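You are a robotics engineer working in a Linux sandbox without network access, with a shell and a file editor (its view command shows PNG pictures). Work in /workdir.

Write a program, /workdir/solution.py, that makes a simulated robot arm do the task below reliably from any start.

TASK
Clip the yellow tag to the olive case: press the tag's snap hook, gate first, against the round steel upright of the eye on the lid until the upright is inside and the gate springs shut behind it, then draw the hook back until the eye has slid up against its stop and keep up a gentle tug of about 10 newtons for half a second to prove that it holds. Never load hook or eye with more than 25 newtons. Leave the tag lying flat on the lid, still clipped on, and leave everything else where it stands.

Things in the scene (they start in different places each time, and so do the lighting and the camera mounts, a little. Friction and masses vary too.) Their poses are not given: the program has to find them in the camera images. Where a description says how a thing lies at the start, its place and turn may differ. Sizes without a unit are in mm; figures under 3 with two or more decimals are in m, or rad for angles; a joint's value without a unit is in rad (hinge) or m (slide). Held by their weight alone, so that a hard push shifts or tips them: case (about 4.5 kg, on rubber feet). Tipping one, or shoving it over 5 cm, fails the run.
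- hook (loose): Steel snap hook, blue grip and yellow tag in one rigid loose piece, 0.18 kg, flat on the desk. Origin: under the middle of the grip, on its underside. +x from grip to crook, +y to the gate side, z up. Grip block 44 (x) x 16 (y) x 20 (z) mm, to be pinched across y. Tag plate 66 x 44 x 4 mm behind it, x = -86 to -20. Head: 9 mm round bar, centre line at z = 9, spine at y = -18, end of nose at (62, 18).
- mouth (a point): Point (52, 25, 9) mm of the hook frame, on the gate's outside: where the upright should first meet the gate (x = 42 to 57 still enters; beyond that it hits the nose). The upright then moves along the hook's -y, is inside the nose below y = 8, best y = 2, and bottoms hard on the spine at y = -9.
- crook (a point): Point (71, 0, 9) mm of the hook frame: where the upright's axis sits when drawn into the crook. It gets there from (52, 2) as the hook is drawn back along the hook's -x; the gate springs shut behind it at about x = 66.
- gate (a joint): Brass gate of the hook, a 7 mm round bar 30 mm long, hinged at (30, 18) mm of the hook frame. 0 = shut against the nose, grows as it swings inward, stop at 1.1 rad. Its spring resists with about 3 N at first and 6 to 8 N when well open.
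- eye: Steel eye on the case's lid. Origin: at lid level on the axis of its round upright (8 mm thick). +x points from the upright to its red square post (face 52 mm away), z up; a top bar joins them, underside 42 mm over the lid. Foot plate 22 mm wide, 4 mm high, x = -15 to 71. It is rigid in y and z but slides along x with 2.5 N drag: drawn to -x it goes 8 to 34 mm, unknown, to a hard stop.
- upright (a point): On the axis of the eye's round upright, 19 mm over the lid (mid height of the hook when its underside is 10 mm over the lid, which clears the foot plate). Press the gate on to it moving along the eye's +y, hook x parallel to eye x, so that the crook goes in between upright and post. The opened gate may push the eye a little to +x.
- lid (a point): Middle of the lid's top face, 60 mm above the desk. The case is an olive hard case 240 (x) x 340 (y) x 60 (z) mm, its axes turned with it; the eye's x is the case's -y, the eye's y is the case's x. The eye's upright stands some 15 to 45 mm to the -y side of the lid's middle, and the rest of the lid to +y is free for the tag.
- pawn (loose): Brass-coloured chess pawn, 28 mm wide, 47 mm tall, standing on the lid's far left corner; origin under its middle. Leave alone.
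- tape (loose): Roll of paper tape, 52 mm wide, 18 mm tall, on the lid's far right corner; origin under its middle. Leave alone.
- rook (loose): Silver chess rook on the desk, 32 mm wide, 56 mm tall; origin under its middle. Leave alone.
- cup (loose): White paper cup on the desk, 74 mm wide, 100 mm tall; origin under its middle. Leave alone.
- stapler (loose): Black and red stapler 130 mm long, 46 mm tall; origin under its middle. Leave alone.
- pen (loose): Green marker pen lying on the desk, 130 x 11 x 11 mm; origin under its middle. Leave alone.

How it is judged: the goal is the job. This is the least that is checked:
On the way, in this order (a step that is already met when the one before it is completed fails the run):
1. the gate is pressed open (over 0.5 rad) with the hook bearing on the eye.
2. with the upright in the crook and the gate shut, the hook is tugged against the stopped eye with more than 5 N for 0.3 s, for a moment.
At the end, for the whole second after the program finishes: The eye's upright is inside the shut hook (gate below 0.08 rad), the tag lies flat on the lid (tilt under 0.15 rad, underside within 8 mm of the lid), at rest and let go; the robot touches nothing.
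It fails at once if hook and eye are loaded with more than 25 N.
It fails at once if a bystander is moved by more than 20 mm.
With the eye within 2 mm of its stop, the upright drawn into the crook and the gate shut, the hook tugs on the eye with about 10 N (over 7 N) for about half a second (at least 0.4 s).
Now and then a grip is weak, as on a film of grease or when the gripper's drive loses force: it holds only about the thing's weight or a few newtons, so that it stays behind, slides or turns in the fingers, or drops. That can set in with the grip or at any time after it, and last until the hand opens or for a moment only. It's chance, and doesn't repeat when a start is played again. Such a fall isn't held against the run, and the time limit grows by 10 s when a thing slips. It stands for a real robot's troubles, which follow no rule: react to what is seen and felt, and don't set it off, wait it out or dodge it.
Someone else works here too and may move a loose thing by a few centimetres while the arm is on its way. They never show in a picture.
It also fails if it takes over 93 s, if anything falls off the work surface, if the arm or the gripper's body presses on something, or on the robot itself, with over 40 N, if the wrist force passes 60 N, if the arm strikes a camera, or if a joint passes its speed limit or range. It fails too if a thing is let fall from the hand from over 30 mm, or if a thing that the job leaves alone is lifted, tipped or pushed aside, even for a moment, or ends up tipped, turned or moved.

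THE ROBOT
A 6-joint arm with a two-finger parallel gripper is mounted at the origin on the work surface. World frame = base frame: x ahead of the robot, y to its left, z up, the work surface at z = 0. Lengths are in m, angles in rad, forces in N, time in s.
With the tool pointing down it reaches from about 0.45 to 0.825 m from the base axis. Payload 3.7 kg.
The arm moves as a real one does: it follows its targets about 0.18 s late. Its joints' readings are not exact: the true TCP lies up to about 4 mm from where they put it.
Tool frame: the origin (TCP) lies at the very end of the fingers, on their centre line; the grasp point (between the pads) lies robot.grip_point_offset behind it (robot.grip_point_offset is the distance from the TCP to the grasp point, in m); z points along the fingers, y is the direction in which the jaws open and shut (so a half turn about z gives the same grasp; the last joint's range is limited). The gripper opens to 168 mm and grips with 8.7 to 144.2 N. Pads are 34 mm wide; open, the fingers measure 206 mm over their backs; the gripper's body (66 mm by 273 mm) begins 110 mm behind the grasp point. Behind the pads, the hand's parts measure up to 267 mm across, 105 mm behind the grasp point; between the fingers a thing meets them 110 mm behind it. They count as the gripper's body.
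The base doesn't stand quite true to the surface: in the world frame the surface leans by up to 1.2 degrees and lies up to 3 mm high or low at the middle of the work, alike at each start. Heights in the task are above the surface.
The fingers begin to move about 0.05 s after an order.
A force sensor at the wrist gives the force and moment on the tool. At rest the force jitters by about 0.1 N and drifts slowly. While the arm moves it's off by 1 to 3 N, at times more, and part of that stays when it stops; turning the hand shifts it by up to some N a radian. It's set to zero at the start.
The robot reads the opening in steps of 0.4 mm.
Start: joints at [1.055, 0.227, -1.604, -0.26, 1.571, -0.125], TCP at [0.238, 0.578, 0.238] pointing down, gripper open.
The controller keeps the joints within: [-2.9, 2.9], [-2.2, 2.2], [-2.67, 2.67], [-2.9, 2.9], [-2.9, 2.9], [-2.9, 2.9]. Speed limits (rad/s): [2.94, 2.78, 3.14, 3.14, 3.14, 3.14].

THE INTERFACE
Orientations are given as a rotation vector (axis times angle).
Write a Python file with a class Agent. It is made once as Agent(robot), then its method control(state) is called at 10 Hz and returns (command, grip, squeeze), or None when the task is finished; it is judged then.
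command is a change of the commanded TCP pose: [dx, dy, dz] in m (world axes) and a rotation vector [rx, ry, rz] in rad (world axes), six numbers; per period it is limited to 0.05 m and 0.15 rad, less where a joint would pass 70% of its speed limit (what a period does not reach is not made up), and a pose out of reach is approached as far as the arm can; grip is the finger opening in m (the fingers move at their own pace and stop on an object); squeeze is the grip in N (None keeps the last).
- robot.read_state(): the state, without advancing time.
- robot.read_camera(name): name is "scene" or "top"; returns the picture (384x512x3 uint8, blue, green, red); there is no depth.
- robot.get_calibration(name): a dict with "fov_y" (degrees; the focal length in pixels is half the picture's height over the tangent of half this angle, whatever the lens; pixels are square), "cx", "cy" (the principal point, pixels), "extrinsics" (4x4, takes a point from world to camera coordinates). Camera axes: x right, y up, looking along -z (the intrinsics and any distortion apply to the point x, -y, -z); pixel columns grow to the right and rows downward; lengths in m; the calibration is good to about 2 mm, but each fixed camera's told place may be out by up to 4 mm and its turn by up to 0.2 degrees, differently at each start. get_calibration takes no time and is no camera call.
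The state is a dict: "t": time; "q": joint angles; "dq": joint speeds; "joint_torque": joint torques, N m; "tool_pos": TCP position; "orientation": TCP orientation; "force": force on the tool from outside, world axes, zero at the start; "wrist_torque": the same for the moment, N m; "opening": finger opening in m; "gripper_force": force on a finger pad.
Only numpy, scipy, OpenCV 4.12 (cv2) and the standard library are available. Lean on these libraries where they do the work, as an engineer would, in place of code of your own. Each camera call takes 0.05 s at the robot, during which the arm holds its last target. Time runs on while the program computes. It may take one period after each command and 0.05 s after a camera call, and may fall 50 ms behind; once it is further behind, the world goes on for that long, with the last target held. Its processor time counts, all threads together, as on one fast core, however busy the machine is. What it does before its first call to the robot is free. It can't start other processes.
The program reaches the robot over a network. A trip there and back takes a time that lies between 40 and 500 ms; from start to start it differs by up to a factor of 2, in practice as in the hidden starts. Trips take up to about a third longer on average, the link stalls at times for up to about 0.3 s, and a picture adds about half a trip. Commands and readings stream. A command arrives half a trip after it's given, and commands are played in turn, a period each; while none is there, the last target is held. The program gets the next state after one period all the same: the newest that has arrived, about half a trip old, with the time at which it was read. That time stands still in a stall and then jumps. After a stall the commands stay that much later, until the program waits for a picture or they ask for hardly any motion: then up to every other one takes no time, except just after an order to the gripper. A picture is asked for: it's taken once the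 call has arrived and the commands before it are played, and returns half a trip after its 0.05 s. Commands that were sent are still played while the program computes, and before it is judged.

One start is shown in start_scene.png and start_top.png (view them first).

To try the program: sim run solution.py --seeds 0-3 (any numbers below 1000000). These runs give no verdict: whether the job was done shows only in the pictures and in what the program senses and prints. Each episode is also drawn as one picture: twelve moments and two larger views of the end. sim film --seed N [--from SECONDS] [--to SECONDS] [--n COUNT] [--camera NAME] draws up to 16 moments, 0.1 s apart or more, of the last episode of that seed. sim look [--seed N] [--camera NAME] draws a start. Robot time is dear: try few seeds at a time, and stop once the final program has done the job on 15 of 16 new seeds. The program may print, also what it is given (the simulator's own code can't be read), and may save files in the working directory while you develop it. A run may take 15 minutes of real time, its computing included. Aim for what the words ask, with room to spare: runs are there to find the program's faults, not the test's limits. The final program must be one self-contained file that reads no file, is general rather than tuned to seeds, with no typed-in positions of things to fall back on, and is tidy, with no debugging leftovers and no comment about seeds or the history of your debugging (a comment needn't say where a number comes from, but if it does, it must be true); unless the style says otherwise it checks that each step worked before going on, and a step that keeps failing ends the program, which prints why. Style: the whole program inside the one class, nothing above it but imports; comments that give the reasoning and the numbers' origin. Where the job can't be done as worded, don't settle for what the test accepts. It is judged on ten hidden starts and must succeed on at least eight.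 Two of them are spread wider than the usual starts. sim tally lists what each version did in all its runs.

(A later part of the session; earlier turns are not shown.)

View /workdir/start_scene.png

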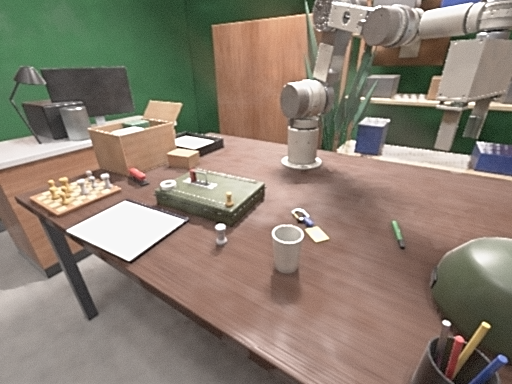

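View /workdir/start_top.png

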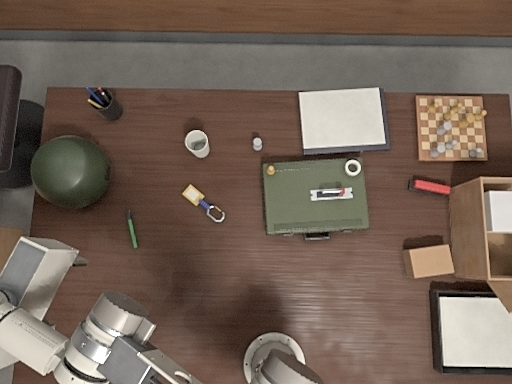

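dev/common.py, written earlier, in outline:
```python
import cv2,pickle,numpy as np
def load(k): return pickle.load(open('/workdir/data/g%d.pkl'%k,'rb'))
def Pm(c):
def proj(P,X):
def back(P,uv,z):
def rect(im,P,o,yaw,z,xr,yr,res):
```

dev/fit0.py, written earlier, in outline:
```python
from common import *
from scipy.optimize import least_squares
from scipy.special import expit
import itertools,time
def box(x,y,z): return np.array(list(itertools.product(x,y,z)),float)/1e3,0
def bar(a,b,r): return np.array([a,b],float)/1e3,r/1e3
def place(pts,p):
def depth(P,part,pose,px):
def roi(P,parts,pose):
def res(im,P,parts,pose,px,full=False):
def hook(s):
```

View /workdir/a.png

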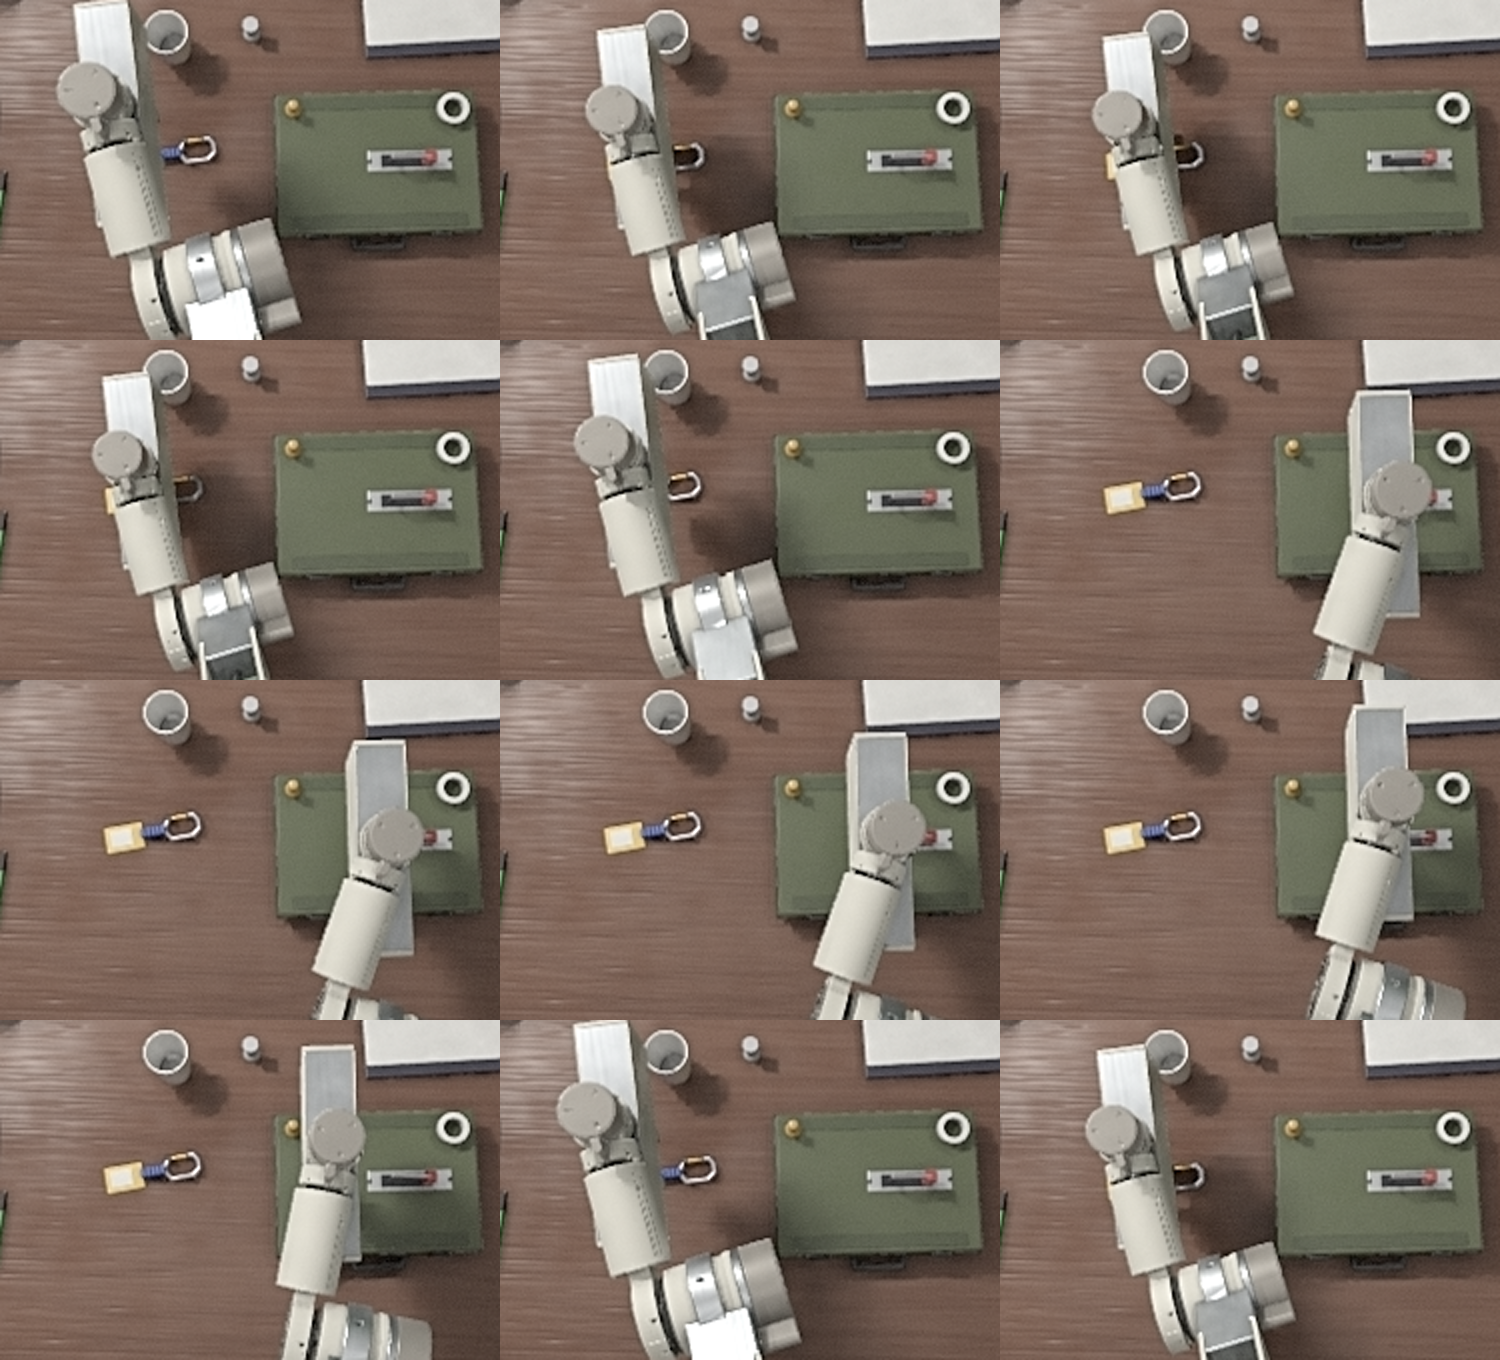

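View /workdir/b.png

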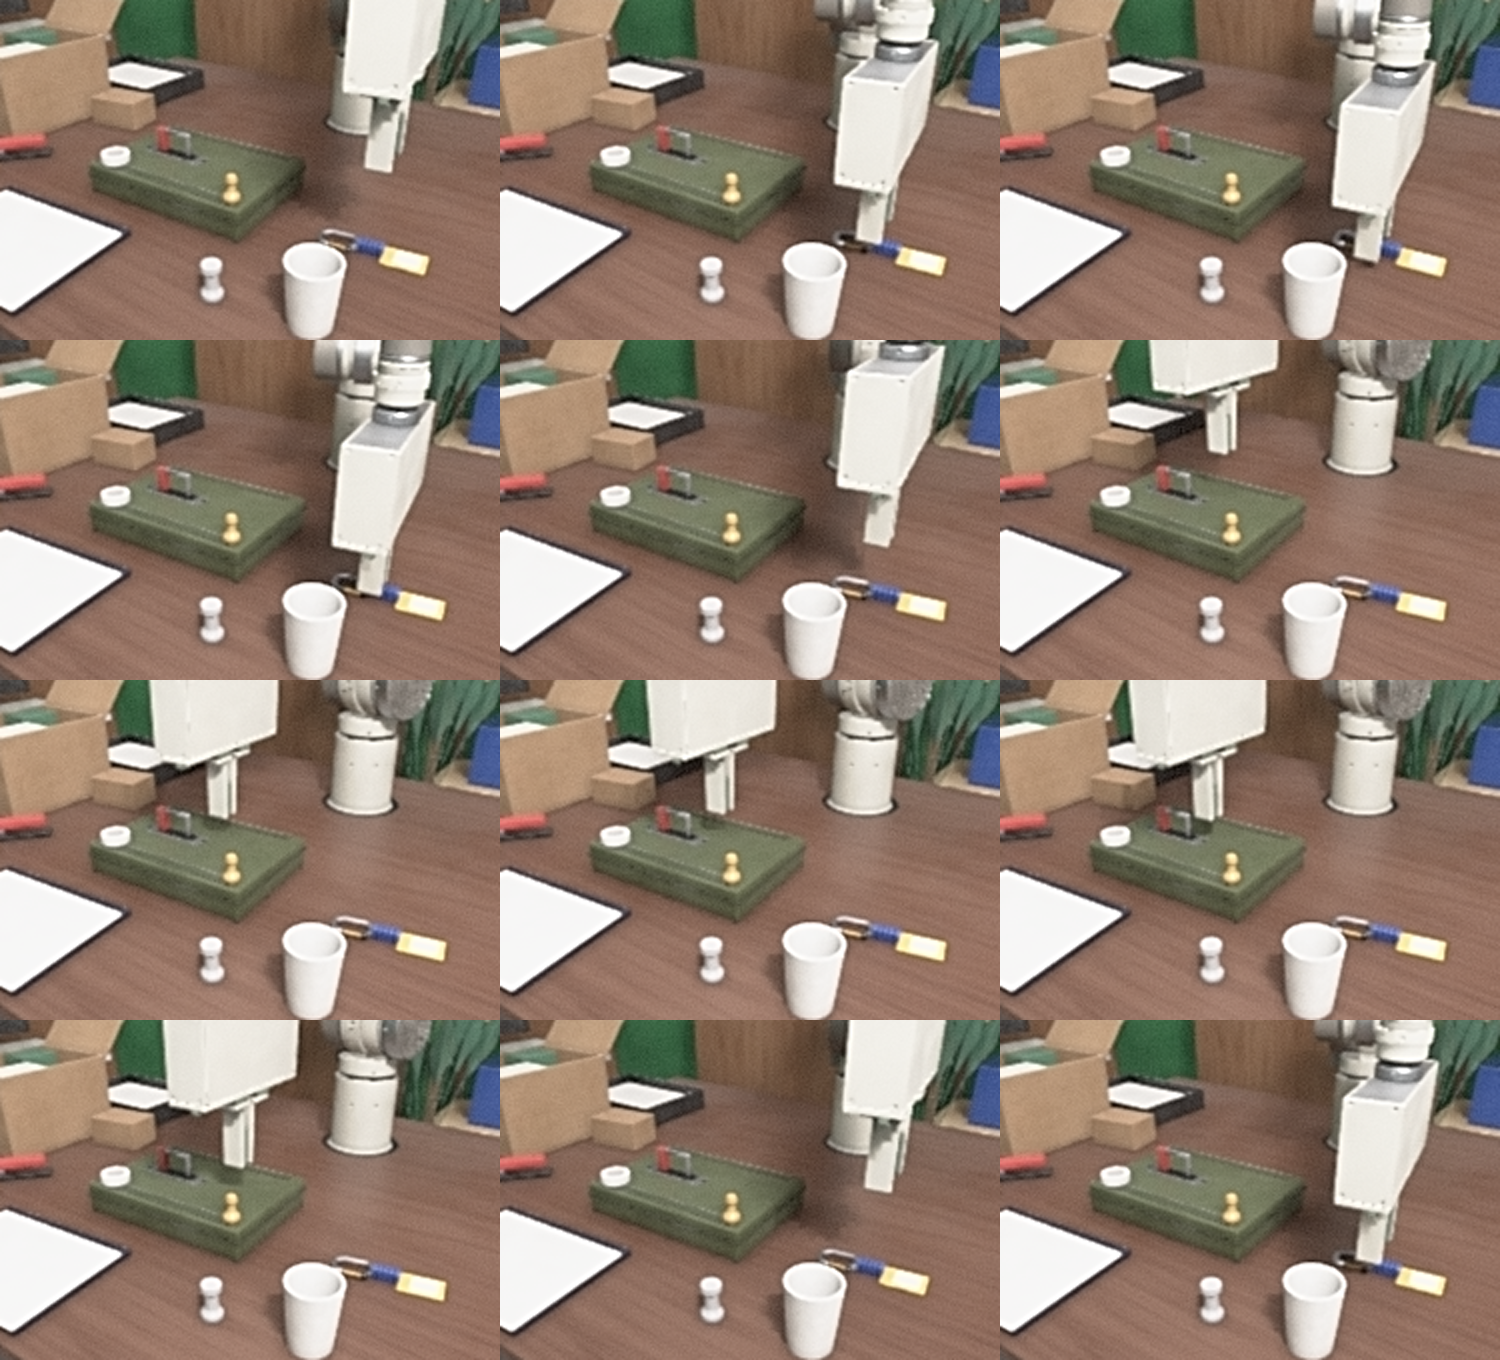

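```bash
cd /workdir/dev; cat > k.py <<'E'
from common import *
from scipy.spatial.transform import Rotation as R
d=pickle.load(open('ex.pkl','rb'));L=d['log']
for ph in('lid','press','draw2'):
    S=[s for p,s,c in L if p==ph]
    print(ph,np.std([s['force'] for s in S],0),np.std([s['wrist_torque'] for s in S],0),R.from_rotvec(S[-1]['orientation']).as_matrix()[:,2])
q=np.array([s['q'] for p,s,c in L]);X=np.array([s['tool_pos'] for p,s,c in L])
r=X[:,0]*np.cos(q[:,0])+X[:,1]*np.sin(q[:,0]);o=-X[:,0]*np.sin(q[:,0])+X[:,1]*np.cos(q[:,0]);print(o.mean(),o.std())
a=q[:,1];b=q[:,1]-q[:,2]
A=np.c_[np.ones(len(a)),np.exp(-1j*a),np.exp(-1j*b)];c=np.linalg.lstsq(A,r+1j*X[:,2],rcond=None)[0];print(c,np.abs(A@c-r-1j*X[:,2]).max())
from scipy.optimize import fsolve
for z in(0,.07,.2):
  for rr in(.3,.35,.4,.45,.55):
    f=lambda v:(lambda w:[w.real,w.imag])(c[0]+c[1]*np.exp(-1j*v[0])+c[2]*np.exp(-1j*(v[0]-v[1]))-np.sqrt(rr**2-o.mean()**2)-1j*z)
    print(z,rr,fsolve(f,[.3,-2]))
E
python3 k.py
cat > fit1.py <<'E'
from fit0 import *
from scipy.spatial.transform import Rotation as R
d=pickle.load(open('ex.pkl','rb'));P=Pm(d['scene_cal']);T=[]
for ph,st,t,im in [d['pics'][i] for i in (0,1,2,3,6,9)]:
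    M=R.from_rotvec(st['orientation']).as_matrix();pose=np.r_[st['tool_pos'],np.arctan2(M[1,0],M[0,0])+np.pi];o=st['opening']*500
    parts=[box((-33,33),(-136.5,136.5),(121.5,240)),box((-17,17),(o,o+19),(0,116)),box((-17,17),(-o,-o-19),(0,116))]
    c=proj(P,pose[:3]).astype(int)-[35,50];v=cv2.resize(im[c[1]:c[1]+70,c[0]:c[0]+70],None,fx=7,fy=7,interpolation=cv2.INTER_CUBIC)
    for p in parts:
        uv=(proj(P,place(p[0],pose))-c+.5)*7-.5;cv2.polylines(v,[cv2.convexHull(uv.round().astype(np.int32))],True,(0,0,255))
    T.append(v)
cv2.imwrite('../a.png',np.vstack([np.hstack(T[:3]),np.hstack(T[3:])]))
E
python3 fit1.py
```

View /workdir/a.png

```text
lid [0.2586 0.2303 0.2312] [0.0058 0.0066 0.0057] [ 0.0001  0.     -1.    ]
press [0.204  0.2376 0.243 ] [0.0063 0.0078 0.0054] [ 0.0001  0.     -1.    ]
draw2 [0.1972 0.2074 0.2282] [0.0071 0.0066 0.0062] [ 0.      0.0001 -1.    ]
0.07799945890615351 2.9420284680830422e-05
[ 0.2302-0.0038j -0.0002+0.3349j  0.0001+0.3261j] 0.0024151729450480747
0 0.3 [ 0.1738 -2.9619]
0 0.35 [ 0.213  -2.8039]
0 0.4 [ 0.2775 -2.6454]
0 0.45 [ 0.3499 -2.4847]
0 0.55 [ 0.5086 -2.1498]
0.07 0.3 [-0.6565 -2.854 ]
0.07 0.35 [-0.3187 -2.7353]
0.07 0.4 [-0.1063 -2.5955]
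0.07 0.45 [ 0.0517 -2.445 ]
0.07 0.55 [ 0.3039 -2.1204]
0.2 0.3 [-0.9203 -2.4872]
0.2 0.35 [-0.6774 -2.4236]
0.2 0.4 [-0.4623 -2.3311]
0.2 0.45 [-0.2738 -2.2164]
0.2 0.55 [ 0.047  -1.9359]
```

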